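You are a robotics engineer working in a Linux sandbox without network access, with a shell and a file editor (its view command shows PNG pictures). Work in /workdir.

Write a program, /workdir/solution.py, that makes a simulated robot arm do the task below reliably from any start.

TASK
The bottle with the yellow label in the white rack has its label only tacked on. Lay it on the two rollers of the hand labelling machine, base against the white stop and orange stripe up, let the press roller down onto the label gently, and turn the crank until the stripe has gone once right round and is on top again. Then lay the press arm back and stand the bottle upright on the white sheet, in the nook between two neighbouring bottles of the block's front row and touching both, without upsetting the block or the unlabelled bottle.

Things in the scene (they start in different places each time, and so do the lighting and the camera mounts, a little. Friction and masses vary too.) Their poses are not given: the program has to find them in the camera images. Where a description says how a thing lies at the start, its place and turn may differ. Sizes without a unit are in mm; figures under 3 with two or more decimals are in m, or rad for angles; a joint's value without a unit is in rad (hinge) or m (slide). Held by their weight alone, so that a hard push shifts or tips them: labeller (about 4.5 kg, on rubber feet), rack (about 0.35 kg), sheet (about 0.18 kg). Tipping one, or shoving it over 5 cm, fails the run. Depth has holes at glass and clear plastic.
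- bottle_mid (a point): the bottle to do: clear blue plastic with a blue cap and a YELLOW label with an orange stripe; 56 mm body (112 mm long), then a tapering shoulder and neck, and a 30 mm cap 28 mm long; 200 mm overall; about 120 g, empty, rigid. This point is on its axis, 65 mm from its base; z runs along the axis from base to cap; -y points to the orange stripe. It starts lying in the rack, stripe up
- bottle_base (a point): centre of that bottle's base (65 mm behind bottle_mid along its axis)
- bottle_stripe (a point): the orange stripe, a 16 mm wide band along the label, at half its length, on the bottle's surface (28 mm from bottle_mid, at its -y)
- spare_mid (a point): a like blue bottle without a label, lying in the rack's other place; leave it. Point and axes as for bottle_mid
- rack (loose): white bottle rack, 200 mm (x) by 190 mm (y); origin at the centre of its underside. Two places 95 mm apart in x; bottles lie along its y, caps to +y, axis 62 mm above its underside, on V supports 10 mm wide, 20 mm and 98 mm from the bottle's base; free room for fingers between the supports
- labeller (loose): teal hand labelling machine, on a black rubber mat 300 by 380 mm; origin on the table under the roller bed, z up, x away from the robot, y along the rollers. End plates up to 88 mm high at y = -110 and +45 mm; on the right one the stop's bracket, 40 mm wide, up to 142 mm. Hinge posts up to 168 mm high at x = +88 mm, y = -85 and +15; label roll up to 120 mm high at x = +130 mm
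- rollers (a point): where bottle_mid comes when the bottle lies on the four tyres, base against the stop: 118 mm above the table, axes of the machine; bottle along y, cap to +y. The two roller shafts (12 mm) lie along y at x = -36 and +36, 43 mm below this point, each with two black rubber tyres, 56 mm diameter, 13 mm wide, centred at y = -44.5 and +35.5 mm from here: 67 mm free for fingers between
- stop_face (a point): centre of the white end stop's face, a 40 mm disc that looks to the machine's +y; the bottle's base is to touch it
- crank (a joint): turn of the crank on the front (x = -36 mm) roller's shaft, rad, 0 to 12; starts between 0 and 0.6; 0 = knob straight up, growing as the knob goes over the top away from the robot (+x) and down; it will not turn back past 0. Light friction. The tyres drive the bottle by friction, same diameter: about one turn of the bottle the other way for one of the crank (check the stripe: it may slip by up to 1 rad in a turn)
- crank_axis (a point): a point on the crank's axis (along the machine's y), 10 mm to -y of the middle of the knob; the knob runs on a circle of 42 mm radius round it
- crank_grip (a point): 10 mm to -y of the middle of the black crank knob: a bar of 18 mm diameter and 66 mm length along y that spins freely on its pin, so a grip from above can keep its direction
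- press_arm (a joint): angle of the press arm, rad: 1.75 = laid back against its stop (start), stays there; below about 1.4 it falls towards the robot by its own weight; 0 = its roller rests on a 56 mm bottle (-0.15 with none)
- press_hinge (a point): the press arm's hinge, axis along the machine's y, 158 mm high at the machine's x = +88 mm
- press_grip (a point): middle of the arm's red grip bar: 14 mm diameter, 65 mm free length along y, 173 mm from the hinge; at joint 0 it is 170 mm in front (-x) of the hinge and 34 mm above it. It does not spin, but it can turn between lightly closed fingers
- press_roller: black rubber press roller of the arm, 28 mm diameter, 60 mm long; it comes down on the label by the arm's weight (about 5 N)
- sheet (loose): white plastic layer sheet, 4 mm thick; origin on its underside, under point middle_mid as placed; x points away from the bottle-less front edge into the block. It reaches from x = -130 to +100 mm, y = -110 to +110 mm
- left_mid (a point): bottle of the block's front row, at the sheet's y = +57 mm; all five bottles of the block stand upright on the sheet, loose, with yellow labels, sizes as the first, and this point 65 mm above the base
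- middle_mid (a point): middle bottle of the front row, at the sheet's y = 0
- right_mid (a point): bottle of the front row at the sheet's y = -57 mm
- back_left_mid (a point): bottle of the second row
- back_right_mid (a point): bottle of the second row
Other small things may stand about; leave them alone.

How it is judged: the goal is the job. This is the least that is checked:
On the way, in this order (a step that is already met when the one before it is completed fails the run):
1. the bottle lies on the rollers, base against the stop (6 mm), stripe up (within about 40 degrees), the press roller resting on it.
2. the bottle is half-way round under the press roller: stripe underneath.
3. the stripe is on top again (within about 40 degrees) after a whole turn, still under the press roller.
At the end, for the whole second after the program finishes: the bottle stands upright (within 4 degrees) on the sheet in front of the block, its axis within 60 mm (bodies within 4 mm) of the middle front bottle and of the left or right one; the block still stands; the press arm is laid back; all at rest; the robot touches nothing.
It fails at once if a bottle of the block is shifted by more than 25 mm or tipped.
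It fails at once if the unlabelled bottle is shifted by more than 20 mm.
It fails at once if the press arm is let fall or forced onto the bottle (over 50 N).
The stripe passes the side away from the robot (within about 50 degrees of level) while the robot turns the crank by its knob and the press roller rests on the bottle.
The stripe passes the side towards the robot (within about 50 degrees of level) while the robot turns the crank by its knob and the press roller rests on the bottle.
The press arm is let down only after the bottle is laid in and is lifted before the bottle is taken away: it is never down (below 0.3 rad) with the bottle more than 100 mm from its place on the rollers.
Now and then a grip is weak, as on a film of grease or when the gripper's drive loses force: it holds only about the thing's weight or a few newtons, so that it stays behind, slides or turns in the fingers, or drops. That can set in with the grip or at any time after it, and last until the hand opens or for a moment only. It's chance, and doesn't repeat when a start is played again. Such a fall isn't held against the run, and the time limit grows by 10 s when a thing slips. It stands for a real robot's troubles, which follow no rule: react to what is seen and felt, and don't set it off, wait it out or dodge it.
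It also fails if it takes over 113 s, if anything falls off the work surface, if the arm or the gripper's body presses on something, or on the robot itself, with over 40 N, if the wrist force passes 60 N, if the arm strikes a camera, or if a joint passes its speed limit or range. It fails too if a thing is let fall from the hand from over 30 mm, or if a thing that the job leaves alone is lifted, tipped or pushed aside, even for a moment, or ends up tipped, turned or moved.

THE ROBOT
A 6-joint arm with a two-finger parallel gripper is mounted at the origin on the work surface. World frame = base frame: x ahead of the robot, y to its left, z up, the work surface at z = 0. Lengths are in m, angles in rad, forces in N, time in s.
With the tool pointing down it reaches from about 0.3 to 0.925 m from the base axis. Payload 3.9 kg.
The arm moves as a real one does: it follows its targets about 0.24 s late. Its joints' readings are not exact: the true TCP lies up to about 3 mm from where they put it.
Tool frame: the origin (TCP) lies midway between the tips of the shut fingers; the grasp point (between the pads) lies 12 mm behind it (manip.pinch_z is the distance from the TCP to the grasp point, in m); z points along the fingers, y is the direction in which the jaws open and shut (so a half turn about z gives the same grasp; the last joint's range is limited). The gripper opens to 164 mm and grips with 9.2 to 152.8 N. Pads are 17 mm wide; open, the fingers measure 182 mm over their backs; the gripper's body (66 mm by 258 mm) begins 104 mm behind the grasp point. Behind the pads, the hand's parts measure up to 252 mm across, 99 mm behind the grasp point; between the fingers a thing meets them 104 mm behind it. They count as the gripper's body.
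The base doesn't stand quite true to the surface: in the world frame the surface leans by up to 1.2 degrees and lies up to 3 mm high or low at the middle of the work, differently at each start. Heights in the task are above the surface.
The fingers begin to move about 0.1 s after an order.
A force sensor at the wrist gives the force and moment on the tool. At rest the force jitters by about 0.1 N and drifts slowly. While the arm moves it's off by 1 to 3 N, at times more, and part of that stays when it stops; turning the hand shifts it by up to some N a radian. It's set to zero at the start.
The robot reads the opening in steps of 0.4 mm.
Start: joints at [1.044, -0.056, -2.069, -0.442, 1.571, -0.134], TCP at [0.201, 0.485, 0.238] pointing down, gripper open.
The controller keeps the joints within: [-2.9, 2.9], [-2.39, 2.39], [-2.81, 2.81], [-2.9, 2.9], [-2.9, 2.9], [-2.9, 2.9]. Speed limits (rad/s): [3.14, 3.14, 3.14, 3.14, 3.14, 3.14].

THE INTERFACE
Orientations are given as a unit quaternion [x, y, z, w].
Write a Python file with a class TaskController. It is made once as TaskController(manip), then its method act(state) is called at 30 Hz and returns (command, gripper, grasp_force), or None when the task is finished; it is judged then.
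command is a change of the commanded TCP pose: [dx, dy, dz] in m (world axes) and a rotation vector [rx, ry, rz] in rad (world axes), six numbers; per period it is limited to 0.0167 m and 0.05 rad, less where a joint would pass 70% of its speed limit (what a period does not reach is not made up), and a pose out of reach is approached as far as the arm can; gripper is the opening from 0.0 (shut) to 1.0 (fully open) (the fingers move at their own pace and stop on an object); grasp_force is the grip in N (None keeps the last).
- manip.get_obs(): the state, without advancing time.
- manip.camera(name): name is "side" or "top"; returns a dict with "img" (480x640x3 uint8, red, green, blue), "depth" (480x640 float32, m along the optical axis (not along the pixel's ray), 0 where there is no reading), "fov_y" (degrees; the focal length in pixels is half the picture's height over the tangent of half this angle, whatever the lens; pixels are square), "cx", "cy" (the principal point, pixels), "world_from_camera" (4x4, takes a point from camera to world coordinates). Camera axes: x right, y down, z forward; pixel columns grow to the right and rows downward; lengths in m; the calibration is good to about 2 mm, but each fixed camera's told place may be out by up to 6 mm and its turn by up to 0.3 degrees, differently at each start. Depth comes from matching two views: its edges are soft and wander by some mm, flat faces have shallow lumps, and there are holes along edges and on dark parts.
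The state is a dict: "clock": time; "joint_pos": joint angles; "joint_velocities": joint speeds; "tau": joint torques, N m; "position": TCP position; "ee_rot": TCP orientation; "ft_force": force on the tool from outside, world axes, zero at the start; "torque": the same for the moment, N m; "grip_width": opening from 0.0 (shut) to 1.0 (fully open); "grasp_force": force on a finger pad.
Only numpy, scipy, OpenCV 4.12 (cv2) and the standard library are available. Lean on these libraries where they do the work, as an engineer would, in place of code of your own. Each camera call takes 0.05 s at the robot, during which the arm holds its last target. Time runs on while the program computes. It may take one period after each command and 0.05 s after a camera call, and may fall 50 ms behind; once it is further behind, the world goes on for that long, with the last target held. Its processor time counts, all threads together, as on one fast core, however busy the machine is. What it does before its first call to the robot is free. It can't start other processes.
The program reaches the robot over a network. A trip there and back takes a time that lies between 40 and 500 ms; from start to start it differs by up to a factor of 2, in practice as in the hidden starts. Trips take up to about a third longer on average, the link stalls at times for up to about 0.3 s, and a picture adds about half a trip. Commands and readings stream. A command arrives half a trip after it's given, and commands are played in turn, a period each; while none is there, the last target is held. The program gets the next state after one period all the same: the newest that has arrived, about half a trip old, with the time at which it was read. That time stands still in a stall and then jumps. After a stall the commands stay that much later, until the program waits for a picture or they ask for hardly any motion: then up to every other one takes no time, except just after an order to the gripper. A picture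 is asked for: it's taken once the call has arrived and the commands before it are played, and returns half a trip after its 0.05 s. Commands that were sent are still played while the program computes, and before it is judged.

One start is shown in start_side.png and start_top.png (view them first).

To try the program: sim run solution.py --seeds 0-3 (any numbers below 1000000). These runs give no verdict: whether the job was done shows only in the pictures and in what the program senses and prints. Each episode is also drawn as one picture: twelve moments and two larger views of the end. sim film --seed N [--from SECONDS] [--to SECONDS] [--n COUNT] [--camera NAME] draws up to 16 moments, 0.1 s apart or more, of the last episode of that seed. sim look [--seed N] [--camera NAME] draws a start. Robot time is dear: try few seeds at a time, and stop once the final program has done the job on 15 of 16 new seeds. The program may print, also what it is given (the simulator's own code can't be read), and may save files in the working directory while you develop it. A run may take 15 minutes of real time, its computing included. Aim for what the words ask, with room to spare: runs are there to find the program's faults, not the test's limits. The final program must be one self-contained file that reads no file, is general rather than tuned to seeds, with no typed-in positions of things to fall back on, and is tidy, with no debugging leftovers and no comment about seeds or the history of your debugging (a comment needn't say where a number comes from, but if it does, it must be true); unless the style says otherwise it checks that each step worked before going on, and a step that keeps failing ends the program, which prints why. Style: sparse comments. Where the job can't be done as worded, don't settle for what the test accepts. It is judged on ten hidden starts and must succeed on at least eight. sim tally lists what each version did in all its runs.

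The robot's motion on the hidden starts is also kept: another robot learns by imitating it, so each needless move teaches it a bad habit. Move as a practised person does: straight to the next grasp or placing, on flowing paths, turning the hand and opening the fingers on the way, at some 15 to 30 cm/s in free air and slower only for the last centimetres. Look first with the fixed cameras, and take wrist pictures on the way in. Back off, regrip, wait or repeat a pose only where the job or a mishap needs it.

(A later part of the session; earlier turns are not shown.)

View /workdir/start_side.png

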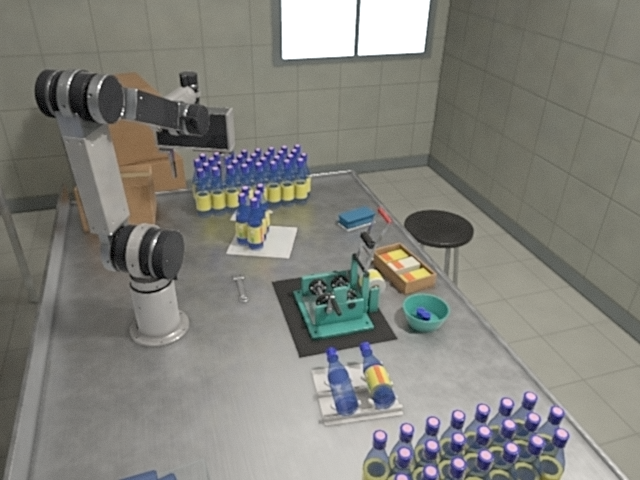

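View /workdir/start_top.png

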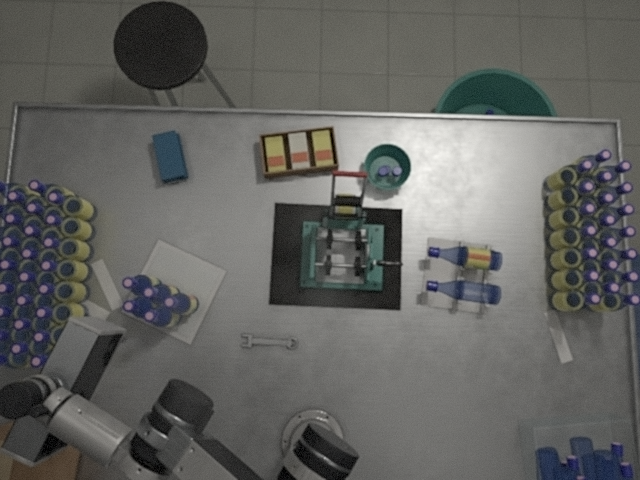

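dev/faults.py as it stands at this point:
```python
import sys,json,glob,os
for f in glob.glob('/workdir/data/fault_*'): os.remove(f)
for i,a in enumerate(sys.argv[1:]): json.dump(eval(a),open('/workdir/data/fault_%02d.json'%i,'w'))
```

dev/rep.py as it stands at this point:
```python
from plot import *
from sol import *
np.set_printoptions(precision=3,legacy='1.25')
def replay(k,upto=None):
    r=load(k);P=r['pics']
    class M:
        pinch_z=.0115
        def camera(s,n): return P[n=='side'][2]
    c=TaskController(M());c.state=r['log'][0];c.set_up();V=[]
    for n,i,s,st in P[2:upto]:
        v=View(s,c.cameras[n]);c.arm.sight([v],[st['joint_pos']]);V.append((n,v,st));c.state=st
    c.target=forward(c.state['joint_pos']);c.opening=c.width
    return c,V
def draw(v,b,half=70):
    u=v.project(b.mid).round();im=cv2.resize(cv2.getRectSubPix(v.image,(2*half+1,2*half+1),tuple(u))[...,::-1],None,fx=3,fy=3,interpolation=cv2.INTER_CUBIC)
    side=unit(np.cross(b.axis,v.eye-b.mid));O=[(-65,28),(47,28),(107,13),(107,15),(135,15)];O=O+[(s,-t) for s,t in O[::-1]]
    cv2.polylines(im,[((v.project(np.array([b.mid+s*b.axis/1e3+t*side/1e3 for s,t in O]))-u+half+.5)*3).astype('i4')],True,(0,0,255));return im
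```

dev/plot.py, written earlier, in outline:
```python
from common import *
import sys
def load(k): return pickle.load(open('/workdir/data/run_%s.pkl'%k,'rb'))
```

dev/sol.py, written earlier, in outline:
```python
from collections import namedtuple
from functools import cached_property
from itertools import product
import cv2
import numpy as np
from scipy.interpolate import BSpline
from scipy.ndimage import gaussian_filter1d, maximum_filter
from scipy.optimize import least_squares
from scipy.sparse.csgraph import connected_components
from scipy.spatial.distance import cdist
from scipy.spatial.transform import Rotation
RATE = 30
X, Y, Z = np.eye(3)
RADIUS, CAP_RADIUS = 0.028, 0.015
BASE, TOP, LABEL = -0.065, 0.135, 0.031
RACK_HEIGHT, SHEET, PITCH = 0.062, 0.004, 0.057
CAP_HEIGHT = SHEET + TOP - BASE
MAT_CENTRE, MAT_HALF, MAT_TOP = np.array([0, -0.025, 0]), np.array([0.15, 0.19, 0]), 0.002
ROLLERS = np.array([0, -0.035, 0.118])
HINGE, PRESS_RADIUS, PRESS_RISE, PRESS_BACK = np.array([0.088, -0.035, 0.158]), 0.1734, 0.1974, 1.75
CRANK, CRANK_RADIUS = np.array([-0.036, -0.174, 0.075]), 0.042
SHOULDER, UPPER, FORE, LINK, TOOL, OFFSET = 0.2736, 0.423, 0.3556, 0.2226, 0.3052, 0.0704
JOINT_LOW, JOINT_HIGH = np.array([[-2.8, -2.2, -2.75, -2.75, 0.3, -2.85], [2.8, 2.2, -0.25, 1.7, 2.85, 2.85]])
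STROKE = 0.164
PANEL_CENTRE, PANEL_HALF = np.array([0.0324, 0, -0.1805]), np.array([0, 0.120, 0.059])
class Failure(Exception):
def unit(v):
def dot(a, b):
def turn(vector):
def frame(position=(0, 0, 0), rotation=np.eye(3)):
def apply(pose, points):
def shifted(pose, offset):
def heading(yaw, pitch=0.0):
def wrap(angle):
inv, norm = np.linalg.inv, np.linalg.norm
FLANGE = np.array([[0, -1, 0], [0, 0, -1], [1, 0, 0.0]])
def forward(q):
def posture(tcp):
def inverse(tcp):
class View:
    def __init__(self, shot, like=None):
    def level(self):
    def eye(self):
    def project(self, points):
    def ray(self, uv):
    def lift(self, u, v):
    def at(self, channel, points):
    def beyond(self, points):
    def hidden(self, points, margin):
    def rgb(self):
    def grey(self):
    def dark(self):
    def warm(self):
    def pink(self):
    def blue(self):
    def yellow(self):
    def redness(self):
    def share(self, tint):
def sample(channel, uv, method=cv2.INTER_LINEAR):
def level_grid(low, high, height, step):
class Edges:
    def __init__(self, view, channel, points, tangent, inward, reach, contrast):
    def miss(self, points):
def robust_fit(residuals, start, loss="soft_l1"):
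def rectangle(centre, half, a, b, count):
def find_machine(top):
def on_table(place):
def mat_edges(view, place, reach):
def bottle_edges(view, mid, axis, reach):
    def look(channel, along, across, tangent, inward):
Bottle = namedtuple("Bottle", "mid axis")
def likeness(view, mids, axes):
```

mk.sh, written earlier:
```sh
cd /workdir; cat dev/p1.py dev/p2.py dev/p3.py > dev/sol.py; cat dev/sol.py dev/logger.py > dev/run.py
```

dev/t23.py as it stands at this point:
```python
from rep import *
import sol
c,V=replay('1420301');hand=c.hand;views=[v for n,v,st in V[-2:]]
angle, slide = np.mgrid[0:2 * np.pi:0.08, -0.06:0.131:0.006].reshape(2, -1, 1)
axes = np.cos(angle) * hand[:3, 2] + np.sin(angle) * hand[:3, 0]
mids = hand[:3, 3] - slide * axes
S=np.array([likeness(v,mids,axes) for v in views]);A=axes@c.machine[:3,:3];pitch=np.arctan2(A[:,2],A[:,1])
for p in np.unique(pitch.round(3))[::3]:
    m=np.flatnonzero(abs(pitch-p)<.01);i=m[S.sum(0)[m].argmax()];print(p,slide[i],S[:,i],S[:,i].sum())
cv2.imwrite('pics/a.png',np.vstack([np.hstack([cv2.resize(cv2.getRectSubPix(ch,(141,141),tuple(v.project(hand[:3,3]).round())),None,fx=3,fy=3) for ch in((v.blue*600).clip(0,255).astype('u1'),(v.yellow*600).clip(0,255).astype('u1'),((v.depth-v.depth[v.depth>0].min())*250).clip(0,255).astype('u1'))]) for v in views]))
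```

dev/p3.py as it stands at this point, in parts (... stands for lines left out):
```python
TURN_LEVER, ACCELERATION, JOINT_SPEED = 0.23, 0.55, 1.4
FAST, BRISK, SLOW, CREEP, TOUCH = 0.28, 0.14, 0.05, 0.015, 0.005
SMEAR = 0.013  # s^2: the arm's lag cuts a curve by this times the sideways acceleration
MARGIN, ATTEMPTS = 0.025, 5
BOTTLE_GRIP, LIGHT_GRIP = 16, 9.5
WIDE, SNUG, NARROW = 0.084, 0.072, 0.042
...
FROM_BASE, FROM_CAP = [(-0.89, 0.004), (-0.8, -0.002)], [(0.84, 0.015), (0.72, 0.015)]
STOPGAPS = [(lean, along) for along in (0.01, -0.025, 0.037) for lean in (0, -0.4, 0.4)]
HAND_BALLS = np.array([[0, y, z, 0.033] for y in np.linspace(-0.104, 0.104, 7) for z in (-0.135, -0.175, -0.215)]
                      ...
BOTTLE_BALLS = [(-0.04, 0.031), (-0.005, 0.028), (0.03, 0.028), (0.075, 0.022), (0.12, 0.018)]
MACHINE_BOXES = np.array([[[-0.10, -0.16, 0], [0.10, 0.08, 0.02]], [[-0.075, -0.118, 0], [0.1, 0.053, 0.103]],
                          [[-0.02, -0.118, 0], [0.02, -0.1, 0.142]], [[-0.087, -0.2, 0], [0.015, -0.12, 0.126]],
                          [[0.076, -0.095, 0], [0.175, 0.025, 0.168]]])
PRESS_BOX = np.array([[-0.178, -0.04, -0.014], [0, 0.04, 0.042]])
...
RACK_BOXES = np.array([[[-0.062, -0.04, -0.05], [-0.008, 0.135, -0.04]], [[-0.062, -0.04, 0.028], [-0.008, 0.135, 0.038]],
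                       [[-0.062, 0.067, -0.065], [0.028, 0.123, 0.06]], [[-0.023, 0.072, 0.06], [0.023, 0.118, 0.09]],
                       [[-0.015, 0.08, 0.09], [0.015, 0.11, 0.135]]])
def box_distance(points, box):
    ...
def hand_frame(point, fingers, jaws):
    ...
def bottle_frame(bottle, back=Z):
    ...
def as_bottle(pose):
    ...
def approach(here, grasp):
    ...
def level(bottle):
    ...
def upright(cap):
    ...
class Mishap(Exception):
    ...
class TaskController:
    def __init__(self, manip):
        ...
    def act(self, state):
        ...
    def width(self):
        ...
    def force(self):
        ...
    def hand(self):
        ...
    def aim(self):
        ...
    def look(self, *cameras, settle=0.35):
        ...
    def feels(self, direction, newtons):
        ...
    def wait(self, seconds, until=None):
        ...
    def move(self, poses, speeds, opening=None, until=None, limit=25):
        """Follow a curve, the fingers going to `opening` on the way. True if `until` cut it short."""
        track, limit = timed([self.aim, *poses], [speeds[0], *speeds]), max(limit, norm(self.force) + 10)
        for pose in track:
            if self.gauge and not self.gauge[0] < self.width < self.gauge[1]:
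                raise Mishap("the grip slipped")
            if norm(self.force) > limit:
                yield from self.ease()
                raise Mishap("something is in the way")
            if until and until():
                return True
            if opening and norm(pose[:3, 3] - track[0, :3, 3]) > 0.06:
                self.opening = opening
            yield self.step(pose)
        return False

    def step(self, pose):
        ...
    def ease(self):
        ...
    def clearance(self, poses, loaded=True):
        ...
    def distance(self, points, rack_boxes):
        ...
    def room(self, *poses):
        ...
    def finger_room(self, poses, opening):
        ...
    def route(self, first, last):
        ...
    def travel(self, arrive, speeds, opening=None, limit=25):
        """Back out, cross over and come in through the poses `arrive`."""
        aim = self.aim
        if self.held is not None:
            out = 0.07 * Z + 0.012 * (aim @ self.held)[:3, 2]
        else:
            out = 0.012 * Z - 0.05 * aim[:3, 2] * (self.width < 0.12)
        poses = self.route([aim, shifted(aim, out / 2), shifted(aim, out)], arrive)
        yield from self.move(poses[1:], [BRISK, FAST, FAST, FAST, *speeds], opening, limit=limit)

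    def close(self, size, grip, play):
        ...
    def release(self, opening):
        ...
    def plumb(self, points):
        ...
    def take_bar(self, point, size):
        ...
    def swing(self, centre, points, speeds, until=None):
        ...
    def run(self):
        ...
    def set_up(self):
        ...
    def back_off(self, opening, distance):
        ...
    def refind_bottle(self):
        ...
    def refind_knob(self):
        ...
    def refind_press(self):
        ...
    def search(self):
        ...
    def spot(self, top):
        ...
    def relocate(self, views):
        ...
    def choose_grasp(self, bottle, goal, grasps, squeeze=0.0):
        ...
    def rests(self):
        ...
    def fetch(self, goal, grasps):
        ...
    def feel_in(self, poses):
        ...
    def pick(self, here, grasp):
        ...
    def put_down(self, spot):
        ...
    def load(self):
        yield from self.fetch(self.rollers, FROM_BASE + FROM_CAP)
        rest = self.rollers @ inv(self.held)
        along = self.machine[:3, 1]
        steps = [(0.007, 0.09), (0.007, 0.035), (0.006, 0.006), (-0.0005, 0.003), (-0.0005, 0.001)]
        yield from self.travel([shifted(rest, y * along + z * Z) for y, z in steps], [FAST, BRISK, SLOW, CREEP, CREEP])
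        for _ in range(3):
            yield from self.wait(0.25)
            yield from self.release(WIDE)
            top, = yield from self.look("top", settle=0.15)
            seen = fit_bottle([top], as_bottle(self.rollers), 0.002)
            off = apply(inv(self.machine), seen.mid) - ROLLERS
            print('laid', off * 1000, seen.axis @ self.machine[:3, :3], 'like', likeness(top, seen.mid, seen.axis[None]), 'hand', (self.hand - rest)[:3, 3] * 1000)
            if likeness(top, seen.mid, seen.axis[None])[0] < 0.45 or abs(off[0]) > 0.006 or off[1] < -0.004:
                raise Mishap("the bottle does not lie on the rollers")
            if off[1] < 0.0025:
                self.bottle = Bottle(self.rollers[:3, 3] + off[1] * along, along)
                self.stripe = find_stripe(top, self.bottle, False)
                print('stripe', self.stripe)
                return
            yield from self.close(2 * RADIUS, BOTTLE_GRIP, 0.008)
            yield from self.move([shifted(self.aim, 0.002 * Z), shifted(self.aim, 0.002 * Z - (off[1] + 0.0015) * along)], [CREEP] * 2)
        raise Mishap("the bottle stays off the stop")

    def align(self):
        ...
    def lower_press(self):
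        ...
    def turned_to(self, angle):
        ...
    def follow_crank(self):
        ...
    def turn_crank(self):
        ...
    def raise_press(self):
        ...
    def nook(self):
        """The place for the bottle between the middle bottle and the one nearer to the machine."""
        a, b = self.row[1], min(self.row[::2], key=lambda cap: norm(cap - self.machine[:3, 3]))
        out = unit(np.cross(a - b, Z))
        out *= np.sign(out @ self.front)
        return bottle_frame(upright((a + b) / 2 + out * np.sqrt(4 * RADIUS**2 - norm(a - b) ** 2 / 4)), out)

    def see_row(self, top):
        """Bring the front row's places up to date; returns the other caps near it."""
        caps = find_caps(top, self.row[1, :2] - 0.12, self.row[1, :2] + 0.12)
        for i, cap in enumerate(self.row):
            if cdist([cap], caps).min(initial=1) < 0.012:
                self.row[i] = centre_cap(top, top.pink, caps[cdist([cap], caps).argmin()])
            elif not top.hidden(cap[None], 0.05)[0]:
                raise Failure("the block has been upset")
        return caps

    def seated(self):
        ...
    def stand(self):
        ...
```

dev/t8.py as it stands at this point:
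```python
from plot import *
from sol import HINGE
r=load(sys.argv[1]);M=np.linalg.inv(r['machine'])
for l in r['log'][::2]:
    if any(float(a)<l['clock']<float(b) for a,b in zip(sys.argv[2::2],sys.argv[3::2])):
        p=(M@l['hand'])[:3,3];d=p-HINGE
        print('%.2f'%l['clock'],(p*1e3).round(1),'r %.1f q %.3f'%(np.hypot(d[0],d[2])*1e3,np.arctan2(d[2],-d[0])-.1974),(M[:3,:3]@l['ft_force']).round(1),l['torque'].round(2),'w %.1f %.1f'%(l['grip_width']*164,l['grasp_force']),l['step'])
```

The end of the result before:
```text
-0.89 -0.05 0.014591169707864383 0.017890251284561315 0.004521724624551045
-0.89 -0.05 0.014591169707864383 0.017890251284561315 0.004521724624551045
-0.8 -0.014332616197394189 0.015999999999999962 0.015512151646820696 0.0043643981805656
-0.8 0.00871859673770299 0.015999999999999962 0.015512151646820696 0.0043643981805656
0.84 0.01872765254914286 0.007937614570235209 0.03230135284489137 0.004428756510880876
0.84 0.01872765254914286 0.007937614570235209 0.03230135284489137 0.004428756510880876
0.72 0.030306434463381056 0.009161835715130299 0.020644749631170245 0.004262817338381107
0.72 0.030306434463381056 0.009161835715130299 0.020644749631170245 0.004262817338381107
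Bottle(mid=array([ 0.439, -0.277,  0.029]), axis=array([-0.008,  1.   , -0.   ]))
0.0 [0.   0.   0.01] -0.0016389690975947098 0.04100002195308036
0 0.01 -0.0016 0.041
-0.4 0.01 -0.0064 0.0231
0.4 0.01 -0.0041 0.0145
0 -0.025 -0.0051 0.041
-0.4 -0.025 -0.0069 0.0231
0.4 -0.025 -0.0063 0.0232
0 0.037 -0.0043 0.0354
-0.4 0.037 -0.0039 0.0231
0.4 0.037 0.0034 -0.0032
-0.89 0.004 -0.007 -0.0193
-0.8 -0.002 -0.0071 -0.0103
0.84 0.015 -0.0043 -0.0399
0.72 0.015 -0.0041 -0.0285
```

```bash
cd /workdir; python3 dev/faults.py '[["load/travel",2.0,8,0.004]]' '[["twist",2,-0.35,0]]' '[["stand/travel",1.6,8,0.004]]' '[["raise_press/swing",0.1,12,0.004],["twist",2,0,0.012]]'; sim run dev/run.py --seeds 12-15 2>&1 | tail -120; sim tally | tail -2
```

```text
seed 12: ran (72.88 s, 2.26 s of it while the program computed)
  peaks (forces smoothed over 0.04 s; joint_speed as a share of its limit): {'wrist_N': 23.26, 'joint_speed': 0.31}
  printed:
    FAULT [['stand/travel', 1.6, 8, 0.004]]
    pick: seen [ 4.698  1.36  -0.   ] like 0.99898297 hand [ 0.585 -3.929  4.982]
    laid [ 0.745 -0.345  0.   ] [0.004 1.    0.   ] like [0.959] hand [-1.586  1.033  2.566]
    stripe 0.10471975511965978
    touch True [0.001 0.    0.001]
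    press 1.6653345369377348e-16
    stripe 0.0 crank 6.847905062299246 axial [ 0.943 -4.067 -0.   ]
    push 6.427582979935935
    press 1.7400000000000018
    gaps [270.641 316.325]
    pick: seen [ 0.943 -0.21   0.   ] like 0.6697831 hand [0.624 0.767 0.156]
    inject at 44.0 [-0.011  0.018  0.187]
    stand: the grip slipped
    gaps [109.315 146.424]
    pick: seen [-1.102 -0.603 -0.   ] like 0.380338 hand [-0.257  0.674 -0.117]
    pick: seen [ -4.962 -12.446  -0.   ] like 0.76000005 hand [-0.618  1.091 -0.428]
    stopped: the block has been upset
    log 1399059
seed 13: stopped at 11.69 s: the force at the wrist passed 60 N (11.69 s, 0.78 s of it while the program computed)
  peaks (forces smoothed over 0.04 s; joint_speed as a share of its limit): {'wrist_N': 61.36, 'joint_speed': 0.24}
  printed:
    FAULT [['load/travel', 2.0, 8, 0.004]]
    pick: seen [ 2.162  0.004 -0.   ] like 0.9799261 hand [-0.052 -1.425  2.234]
    inject at 10.6 [-0.04  -0.168  0.205]
    load: the grip slipped
seed 14: ran (66.6 s, 1.98 s of it while the program computed)
  peaks (forces smoothed over 0.04 s; joint_speed as a share of its limit): {'wrist_N': 24.97, 'joint_speed': 0.45}
  printed:
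    FAULT [['raise_press/swing', 0.1, 12, 0.004], ['twist', 2, 0, 0.012]]
    pick: seen [ 1.749  0.533 -0.   ] like 0.5182919 hand [0.518 0.617 0.695]
    laid [ 0.951 -0.172  0.   ] [-0.015  1.    -0.   ] like [0.619] hand [-0.544  1.197  1.277]
    stripe 0.0
    touch True [-0.    -0.    -0.002]
    press 1.6653345369377348e-16
    stripe 0.0 crank 6.5231853071795864 axial [3.541 2.827 0.   ]
    push 1.3146961076218957
    inject at 35.1 [-0.082 -0.035  0.186]
    press 1.7900000000000018
    gaps [295.58  343.715]
    inject turn 0 0.012
    pick: seen [1.26  0.216 0.   ] like 0.663056 hand [-0.117  0.094  0.657]
    cap off [[-3. -3.  0.]] hand [ 0.129 -0.221  0.109]
    touch True [ 1.388 -0.3    4.004]
    moved [0.841 1.169 2.006]
    stand: the bottle does not stand in the nook
    gaps [32.55  34.046]
    cap off [[ 0.  -1.5  0. ]] hand [-0.136  0.078 -0.034]
    touch True [0.124 0.04  0.094]
    moved [0.381 0.386 0.15 ]
    gaps [-0.093 -0.002]
    done
    log 1401997
seed 15: ran (58.03 s, 1.95 s of it while the program computed)
  peaks (forces smoothed over 0.04 s; joint_speed as a share of its limit): {'wrist_N': 23.58, 'joint_speed': 0.31}
  printed:
    FAULT [['twist', 2, -0.35, 0]]
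    pick: seen [ 1.223  0.469 -0.   ] like 0.9671229 hand [-1.072 -4.66   3.13 ]
    laid [ 0.714 -0.152  0.   ] [0.022 1.    0.   ] like [0.96] hand [-0.438  0.457  0.986]
    stripe 0.10471975511965978
    touch True [0.002 0.    0.004]
    press 1.6653345369377348e-16
    stripe 0.0 crank 6.507905062299246 axial [ 1.803 -0.328  0.   ]
    push 19.036925794340338
    press 1.7300000000000018
    gaps [287.117 335.899]
    inject turn -0.35 0
    pick: seen [-1.832  1.358 -0.   ] like 0.74171984 hand [-0.983  0.571 -0.383]
    cap off [[ 30.  -16.5   0. ]] hand [ 0.057  0.449 -0.397]
    stand: the bottle has moved in the fingers
    gaps [287.334 336.077]
    touch True [0.043 0.158 1.723]
    moved [0.632 0.13  0.146]
    gaps [0.191 0.251]
    done
    log 1421193
seed 12 drawn, picture: /workdir/pics/film_36_12.png
seed 13 drawn, picture: /workdir/pics/film_36_13.png
seed 14 drawn, picture: /workdir/pics/film_36_14.png
seed 15 drawn, picture: /workdir/pics/film_36_15.png
4 run
version 9, dev/run.py: 4 runs, on seeds 12-15; peak wrist force 61 N, highest fall 68 mm, largest shift of a thing to be left alone 24 mm
The program as it stands hasn't run.
```

```bash
cd /workdir; sim film --seed 13 --from 10.4 --to 11.7 --n 12 | tail -1; sim film --seed 12 --from 44 --to 73 --n 16 --camera top | tail -1; OPENBLAS_NUM_THREADS=1 python3 dev/plot.py 1399059 43 73
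```

```text
picture: /workdir/pics/part_6_13.png
picture: /workdir/pics/part_7_12.png
```

View /workdir/pics/part_6_13.png

View /workdir/pics/part_7_12.png

View /workdir/pics/plot.png

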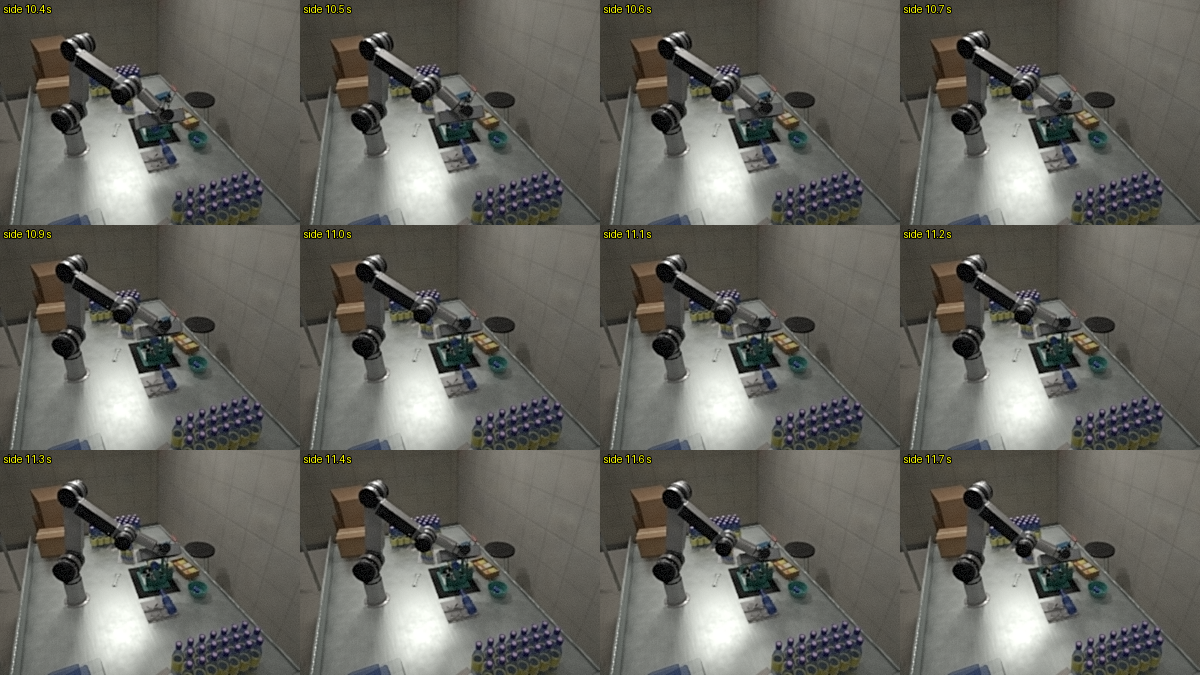

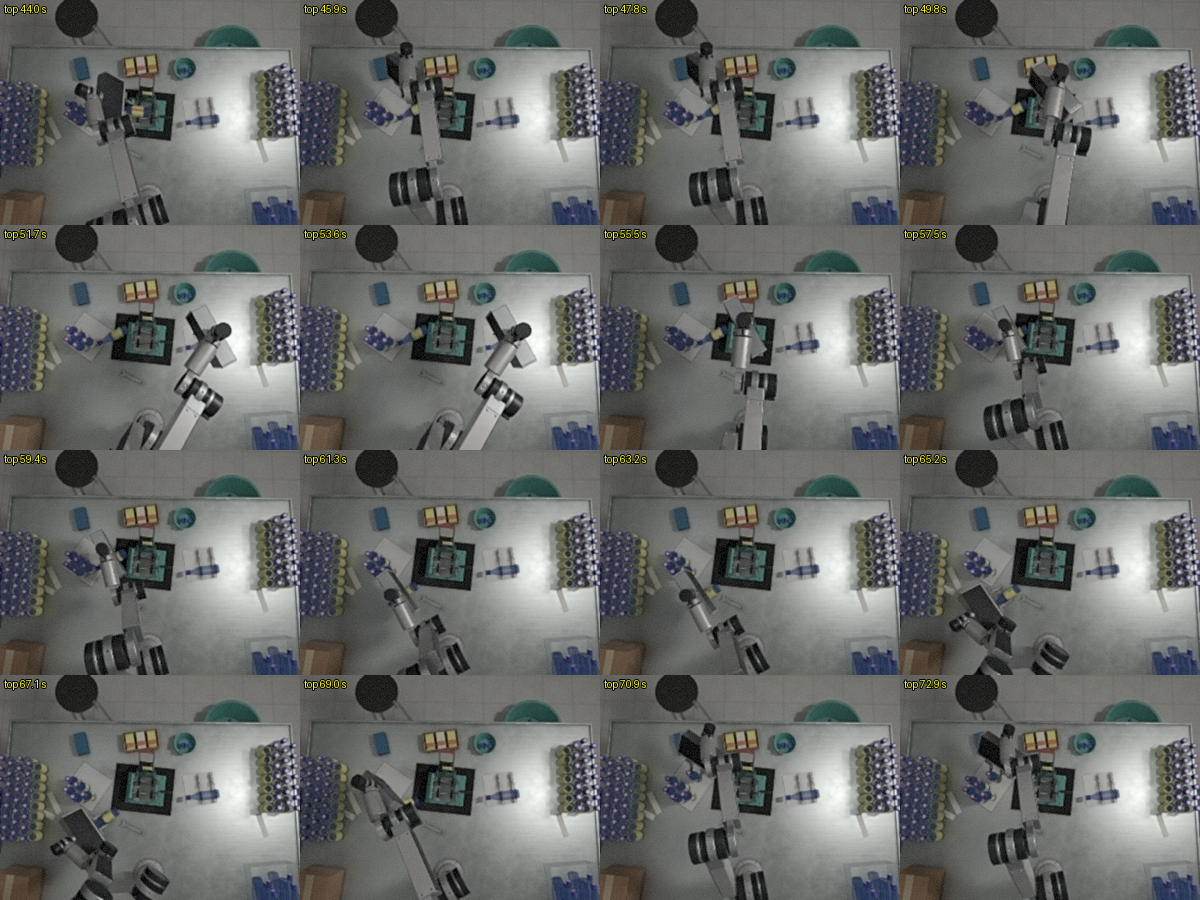

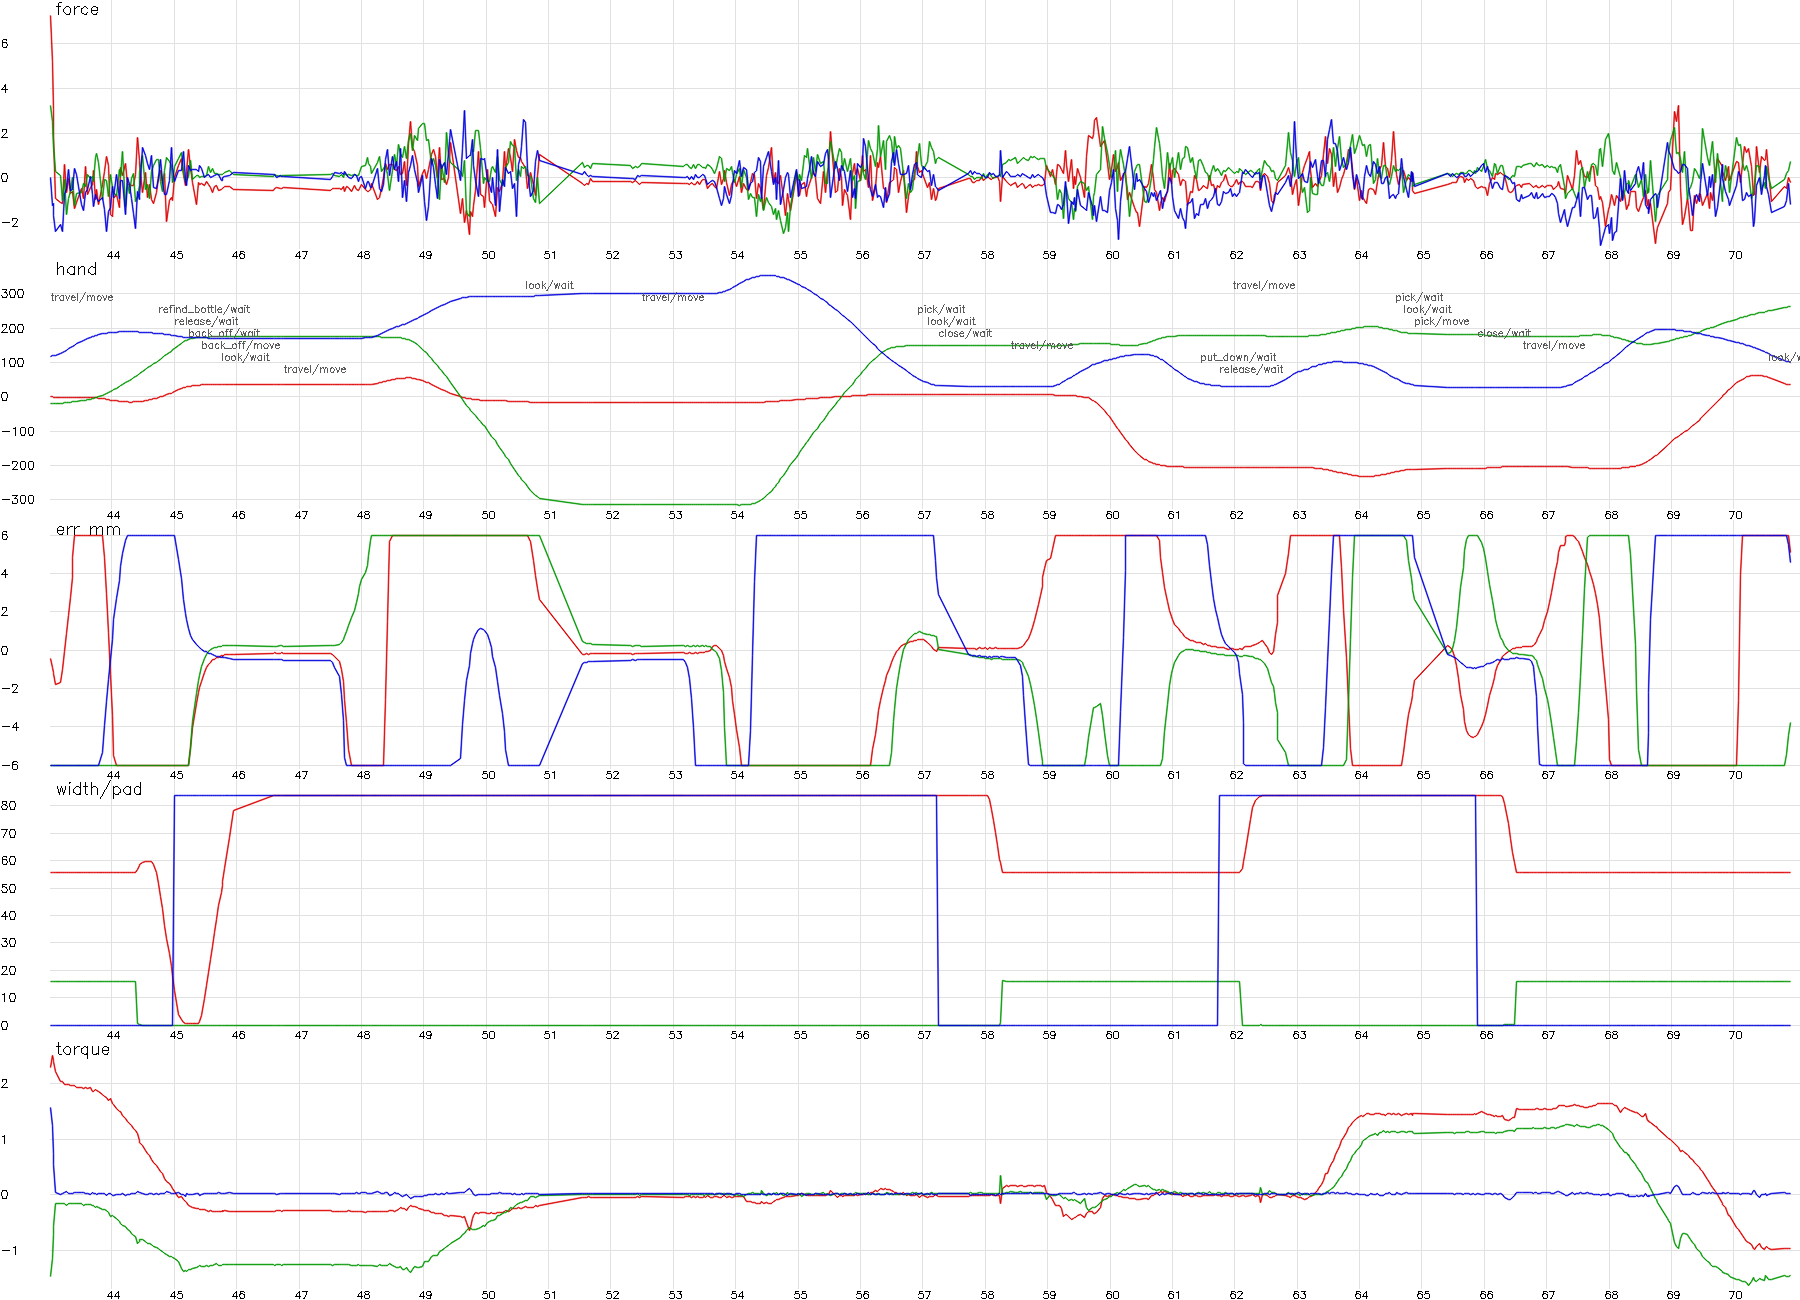

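```bash
cd /workdir; cat > dev/t27.py <<'E'
from rep import *
k='1399059';c,V=replay(k);L=load(k)['log'];ims=[]
print([(n,round(st['clock'],1)) for n,v,st in V])
for t in(0,52,57.7,65,72):
    n,v,st=min((x for x in [('top',c.cameras['top'],L[0])]+V if x[0]=='top'),key=lambda x:abs(x[2]['clock']-t))
    caps=find_caps(v,c.row[1,:2]-.13,c.row[1,:2]+.13);print(t,(cdist(caps[:,:2],c.standing).min(1)*1e3).round(1))
    u=v.project(c.row[1]*[1,1,0]+[0,-.08,.1]).round();ims.append(cv2.resize(cv2.getRectSubPix(v.image,(201,201),tuple(u))[...,::-1],None,fx=2.5,fy=2.5,interpolation=cv2.INTER_CUBIC))
    if t==52: c.state=st;b=c.spot(v);print(b)
cv2.imwrite('pics/a.png',np.vstack([np.hstack(ims[:3]),np.hstack(ims[3:]+[ims[0]*0])]))
l0=min(L,key=lambda l:abs(l['clock']-58.6));c.held=inv(l0['hand'])@bottle_frame(b);c.state=l0;c.opening=0
for l in L[::4]:
    if 58.6<l['clock']<61.5: g=c.clearance([l['hand']])[0];print(round(l['clock'],2),l['hand'][:3,3],g.min().round(4),g.argmin(),np.round(l['torque'],2))
E
OPENBLAS_NUM_THREADS=1 python3 dev/t27.py
```

View /workdir/pics/a.png

```text
[('top', 7.8), ('top', 13.5), ('side', 22.6), ('top', 30.7), ('side', 38.1), ('top', 42.2), ('top', 46.4), ('top', 47.3), ('top', 51.3), ('top', 52.1), ('top', 52.9), ('top', 57.7), ('top', 65.3), ('top', 71.3)]
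0 [0.6 0.6 0.6 0.6 1. ]
52 [1.  0.6 0.6 0.6 1.6]
Bottle(mid=array([0.541, 0.204, 0.029]), axis=array([-0.485,  0.874, -0.   ]))
57.7 [0.6 0.6 0.6 0.6 1. ]
65 [15.7 23.8  4.8  1.8  1.6]
72 [15.7 23.8  6.2  1.8  1.  88.3]
58.62 [0.536 0.214 0.029] -0.0031 37 [0.15 0.04 0.03]
58.75 [0.536 0.214 0.029] -0.0031 37 [0.16 0.03 0.02]
58.89 [0.536 0.214 0.029] -0.0031 37 [0.17 0.04 0.03]
58.98 [0.536 0.214 0.029] -0.0031 37 [ 0.05 -0.08  0.03]
59.16 [0.534 0.214 0.034] -0.0023 41 [-0.19  0.01  0.01]
59.29 [0.534 0.216 0.047] -0.0043 41 [-0.35 -0.05  0.03]
59.42 [0.533 0.218 0.061] -0.0064 41 [-0.43 -0.1   0.04]
59.53 [0.531 0.22  0.074] -0.0084 41 [-0.35 -0.15  0.01]
59.65 [0.527 0.222 0.086] -0.0099 41 [-0.31 -0.29  0.02]
59.78 [0.514 0.224 0.097] -0.0064 41 [-0.32 -0.21  0.03]
59.96 [0.48  0.226 0.106] 0.0181 41 [-0.03 -0.06  0.03]
60.09 [0.447 0.226 0.113] 0.0287 37 [-0.02  0.02  0.01]
60.22 [0.415 0.227 0.118] 0.0285 37 [-0.05  0.09  0.01]
60.31 [0.393 0.227 0.121] 0.0276 21 [-0.07  0.14  0.01]
60.44 [0.366 0.232 0.124] 0.0329 21 [-0.08  0.17  0.02]
60.62 [0.344 0.242 0.122] 0.0402 49 [-0.09  0.17  0.01]
60.74 [0.336 0.251 0.116] 0.0377 49 [0.02 0.07 0.03]
60.88 [0.332 0.258 0.103] 0.0331 25 [0.05 0.07 0.01]
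61.01 [0.33  0.262 0.084] 0.0267 0 [0.01 0.04 0.02]
61.16 [0.329 0.263 0.064] 0.0245 49 [-0.02  0.02  0.02]
61.28 [0.329 0.263 0.051] 0.02 25 [-0.03  0.02  0.02]
61.42 [0.328 0.263 0.041] 0.0107 37 [-0.03  0.04  0.03]
```

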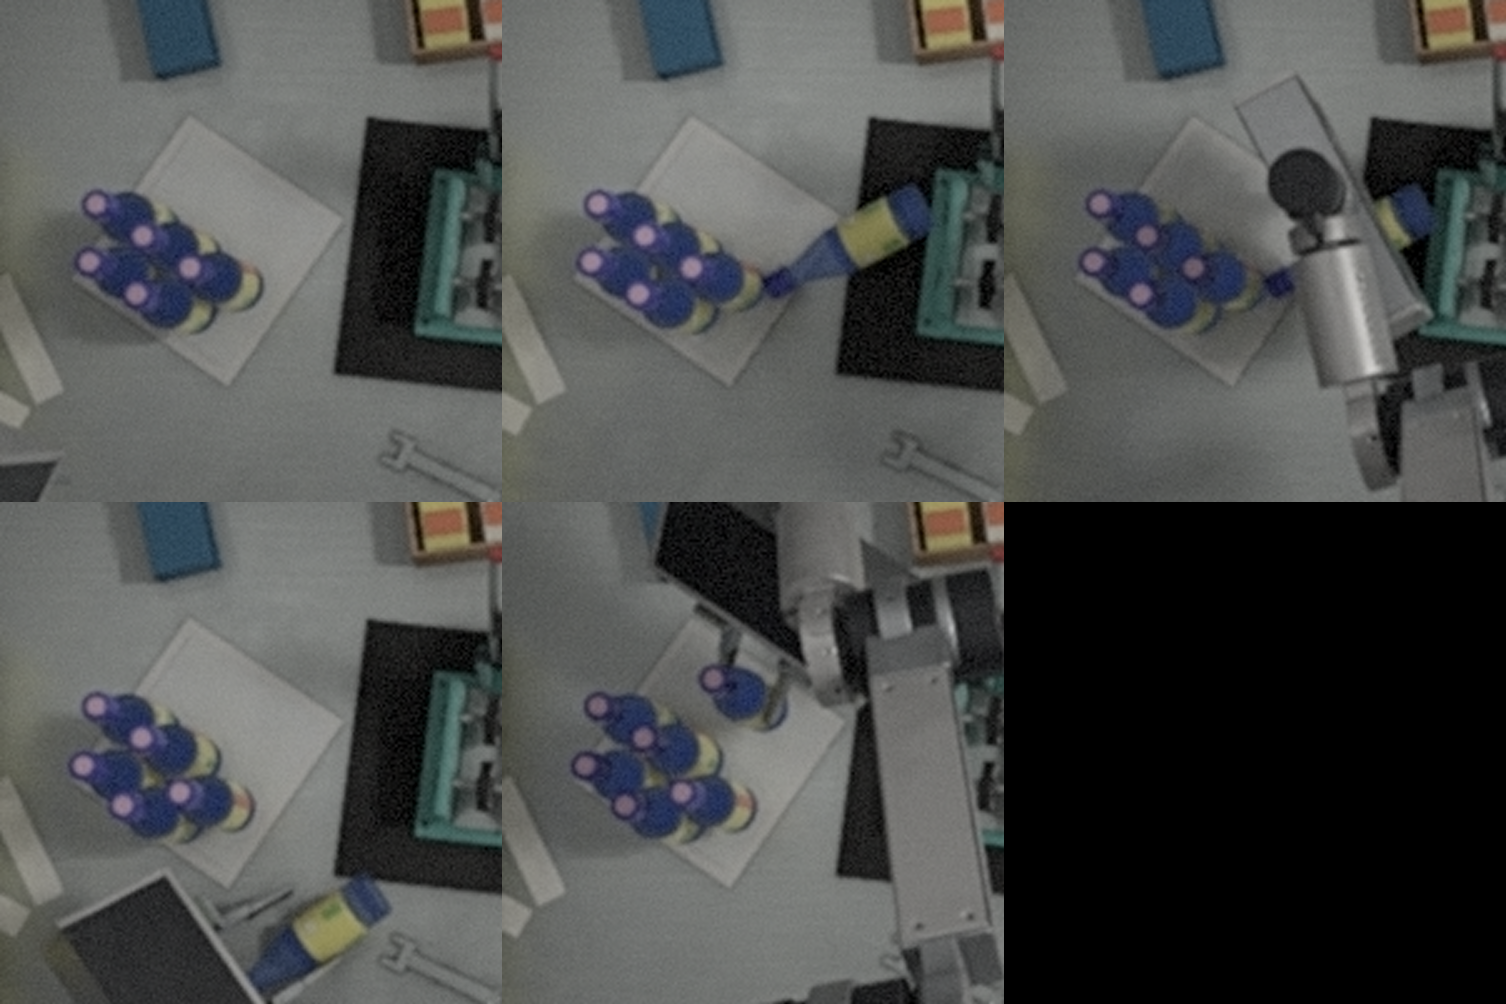

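```bash
cd /workdir; python3 - <<'E'
s=open('dev/p3.py').read()
def rep(a,b,n=1):
    global s
    assert s.count(a)==n,(a,s.count(a)); s=s.replace(a,b)
rep("""            out = 0.07 * Z + 0.012 * (aim @ self.held)[:3, 2]
""","""            outs = 0.07 * Z + np.array([0.012 * (aim @ self.held)[:3, 2]] + [0.025 * heading(k * np.pi / 4) for k in range(8)])
            gaps = self.clearance([shifted(aim, out) for out in outs]).min(1)
            out = outs[0 if gaps[0] > 0.003 else gaps.argmax()]
""")
rep("""                raise Mishap("the grip slipped")""","""                for _ in range(int((self.hand - self.aim)[2, 3] / 0.01)):  # not down onto what has fallen
                    yield self.step(shifted(self.aim, 0.01 * Z))
                raise Mishap("the grip slipped")""")
rep("""        a, b = self.row[1], min(self.row[::2], key=lambda cap: norm(cap - self.machine[:3, 3]))
""","""        a = self.row[1]
        b = min(self.row[::2], key=lambda cap: (norm(cap - a) > PITCH + 0.008, norm(cap - self.machine[:3, 3])))
""")
rep("min(initial=1) < 0.012:","min(initial=1) < 0.025:")
rep("seen.axis[None])[0] < 0.45","seen.axis[None])[0] < 0.35")
open('dev/p3.py','w').write(s)
E
sh dev/mk.sh; OPENBLAS_NUM_THREADS=1 python3 - <<'E'
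import sys;sys.path.insert(0,'dev')
from plot import *
from sol import HINGE
for k in '1421193 1399059 1401997 1423259'.split():
    r=load(k);M=np.linalg.inv(r['machine']);L=r['log'];i=next(i for i,l in enumerate(L) if 'lower_press/release' in l['step']);print(k)
    for l in L[i-39:i+12:3]:
        p=(M@l['hand'])[:3,3];d=p-HINGE
        print('%.2f'%l['clock'],(p*1e3).round(1),(M[:3,:3]@l['ft_force']).round(1),'w %.1f %.1f'%(l['grip_width']*164,l['grasp_force']),l['step'][12:])
E
```

```text
1421193
20.52 [-70.9 -34.5 225.9] [13.1  0.7 -7.9] w 13.5 9.5 lower_press/swing/move
20.64 [-73.8 -34.5 218.3] [16.2  0.1 -8.4] w 13.5 9.5 lower_press/swing/move
20.74 [-75.7 -34.6 212.9] [17.4  0.4 -8.8] w 13.5 9.5 lower_press/swing/move
20.84 [-77.  -34.5 208.6] [18.1  0.8 -8.2] w 13.5 9.5 lower_press/swing/move
20.94 [-77.9 -34.6 205.1] [18.7  0.  -8.1] w 13.5 9.5 lower_press/swing/move
21.04 [-78.7 -34.6 202.3] [19.   1.2 -7.8] w 13.9 9.5 lower_press/swing/move
21.14 [-79.2 -34.5 200.1] [18.5 -0.2 -7.9] w 13.9 9.5 lower_press/move
21.23 [-79.6 -34.6 198.7] [19.1  0.5 -7.5] w 13.9 9.5 lower_press/move
21.32 [-79.8 -34.6 197.8] [19.   0.2 -6.6] w 13.9 9.5 lower_press/move
21.44 [-79.9 -34.5 197.3] [19.1  0.4 -6.5] w 13.9 9.5 lower_press/move
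21.54 [-80.  -34.6 197. ] [19.1  0.5 -6.5] w 13.9 9.5 lower_press/move
21.63 [-80.  -34.6 196.8] [19.   0.4 -6.5] w 13.9 9.5 lower_press/move
21.74 [-80.1 -34.6 196.4] [18.6  0.3 -6. ] w 13.9 9.5 lower_press/move
21.81 [-80.  -34.6 196.3] [18.8  0.4 -5.1] w 13.5 9.5 lower_press/release/wait
21.93 [-79.9 -34.5 195.9] [15.3  0.2 -1.3] w 13.5 9.5 lower_press/release/wait
22.02 [-80.  -34.5 195.6] [12.4 -0.4  2.4] w 13.5 9.5 lower_press/look/wait
22.13 [-80.  -34.4 195.1] [ 9.6 -1.1  6. ] w 13.5 9.5 ake_bar/travel/move
1399059
20.56 [-77.5 -34.8 208.5] [-2.8 -1.3 -1.9] w 13.5 9.5 lower_press/swing/move
20.65 [-78.5 -34.8 205.1] [-2.5 -1.8 -2.5] w 13.5 9.5 lower_press/swing/move
20.77 [-79.5 -34.8 201.5] [-2.6 -2.1 -2.4] w 13.5 9.5 lower_press/move
20.87 [-80.1 -34.8 199.1] [-2.5 -1.8 -2.5] w 13.5 9.5 lower_press/move
20.96 [-80.4 -34.8 197.6] [-1.6 -1.9 -2.5] w 13.5 9.5 lower_press/move
21.07 [-80.7 -34.8 196.5] [-1.7 -2.2 -2.8] w 13.5 9.5 lower_press/move
21.17 [-80.8 -34.8 196.1] [-1.6 -2.6 -2.8] w 13.5 9.5 lower_press/move
21.26 [-80.9 -34.8 195.8] [-1.2 -2.5 -2.8] w 13.5 9.5 lower_press/move
21.37 [-80.9 -34.8 195.6] [-1.  -2.5 -2.8] w 13.5 9.5 lower_press/move
21.46 [-81.  -34.8 195.2] [-0.9 -2.5 -2.7] w 13.5 9.5 lower_press/move
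21.57 [-81.1 -34.8 194.8] [-0.9 -3.  -3.1] w 13.5 9.5 lower_press/move
21.66 [-81.2 -34.8 194.3] [-1.  -3.1 -2.6] w 13.5 9.5 lower_press/move
21.77 [-81.3 -34.8 193.8] [-0.9 -3.  -2.6] w 13.5 9.5 lower_press/move
21.87 [-81.3 -34.8 193.5] [-3.4 -3.2  0.8] w 13.5 9.5 lower_press/release/wait
21.96 [-81.4 -34.8 193.1] [-5.3 -3.   4.1] w 13.5 9.5 lower_press/release/wait
22.07 [-81.4 -34.7 192.8] [-8.2 -3.6  7.5] w 13.5 9.5 lower_press/look/wait
22.16 [-81.5 -34.5 192.2] [-11.   -3.7  10.9] w 13.5 9.5 ake_bar/travel/move
1401997
21.57 [-80.7 -35.  196.9] [-4.6  1.6 -2.1] w 13.5 9.5 lower_press/move
21.69 [-80.9 -35.  196.1] [-4.6  2.  -1.6] w 13.5 9.5 lower_press/move
21.80 [-81.  -35.  195.7] [-4.3  1.9 -1.4] w 13.5 9.5 lower_press/move
21.89 [-81.1 -35.  195.3] [-4.6  1.8 -1.5] w 13.5 9.5 lower_press/move
22.00 [-81.2 -35.  194.8] [-4.7  1.9 -1.4] w 13.5 9.5 lower_press/move
22.08 [-81.3 -35.  194.3] [-5.1  1.7 -2.1] w 13.5 9.5 lower_press/move
22.21 [-81.4 -35.  193.8] [-5.2  2.1 -1.7] w 13.5 9.5 lower_press/move
22.30 [-81.5 -35.  193.3] [-5.3  1.5 -1.6] w 13.5 9.5 lower_press/move
22.39 [-81.6 -35.  192.8] [-5.1  1.9 -1.3] w 13.5 9.5 lower_press/move
22.45 [-81.7 -35.  192.5] [-5.4  1.7 -1.6] w 13.5 9.5 lower_press/move
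22.59 [-81.8 -35.  191.8] [-5.   1.7 -1.8] w 13.5 9.5 lower_press/move
22.68 [-81.9 -35.  191.4] [-4.7  1.8 -1.4] w 13.5 9.5 lower_press/move
22.78 [-82.  -35.  190.9] [-5.   1.9 -1.3] w 13.5 9.5 lower_press/move
22.90 [-82.1 -35.1 190.4] [-6.9  3.   1.5] w 13.5 9.5 lower_press/release/wait
22.97 [-82.1 -35.1 190.2] [-8.2  3.5  3.1] w 13.5 9.5 lower_press/release/wait
23.07 [-82.1 -35.1 189.8] [-10.7   4.2   6.1] w 13.5 9.5 lower_press/look/wait
23.20 [-81.9 -35.1 191.1] [-13.2   5.4  10.2] w 13.5 9.5 ake_bar/travel/move
1423259
75.70 [-81.2 -34.4 193.9] [-5.  -1.  -0.9] w 13.5 9.5 lower_press/move
75.79 [-81.3 -34.4 193.4] [-5.2 -1.1 -1. ] w 13.5 9.5 lower_press/move
75.86 [-81.4 -34.4 193.1] [-5.4 -1.2 -1.1] w 13.5 9.5 lower_press/move
75.99 [-81.5 -34.4 192.5] [-5.2 -1.  -1.4] w 13.5 9.5 lower_press/move
76.08 [-81.6 -34.4 192. ] [-5.5 -0.9 -0.9] w 13.5 9.5 lower_press/move
76.19 [-81.7 -34.4 191.5] [-5.7 -1.1 -0.9] w 13.5 9.5 lower_press/move
76.29 [-81.8 -34.4 191. ] [-5.2 -0.9 -0.6] w 13.5 9.5 lower_press/move
76.38 [-81.9 -34.5 190.6] [-5.6 -1.  -1.1] w 13.5 9.5 lower_press/move
76.49 [-82.  -34.5 190. ] [-5.6 -0.9 -1.3] w 13.5 9.5 lower_press/move
76.60 [-82.1 -34.4 189.5] [-5.5 -1.  -1.3] w 13.5 9.5 lower_press/move
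76.68 [-82.2 -34.4 189.2] [-5.4 -0.9 -1. ] w 13.5 9.5 lower_press/move
76.79 [-82.3 -34.4 188.7] [-5.4 -0.8 -1.4] w 13.5 9.5 lower_press/move
76.89 [-82.4 -34.4 188.2] [-5.6 -1.1 -0.5] w 13.5 9.5 lower_press/move
76.99 [-82.4 -34.5 187.8] [-8.  -1.2  2.2] w 13.5 9.5 lower_press/release/wait
77.09 [-82.4 -34.5 187.4] [-10.3  -1.4   5.7] w 13.5 9.5 lower_press/release/wait
77.18 [-82.4 -34.5 187.2] [-12.7  -0.9   8.9] w 13.5 9.5 lower_press/look/wait
77.30 [-82.6 -36.3 187.3] [-15.8  -1.3  13. ] w 13.5 9.5 ake_bar/travel/move
```

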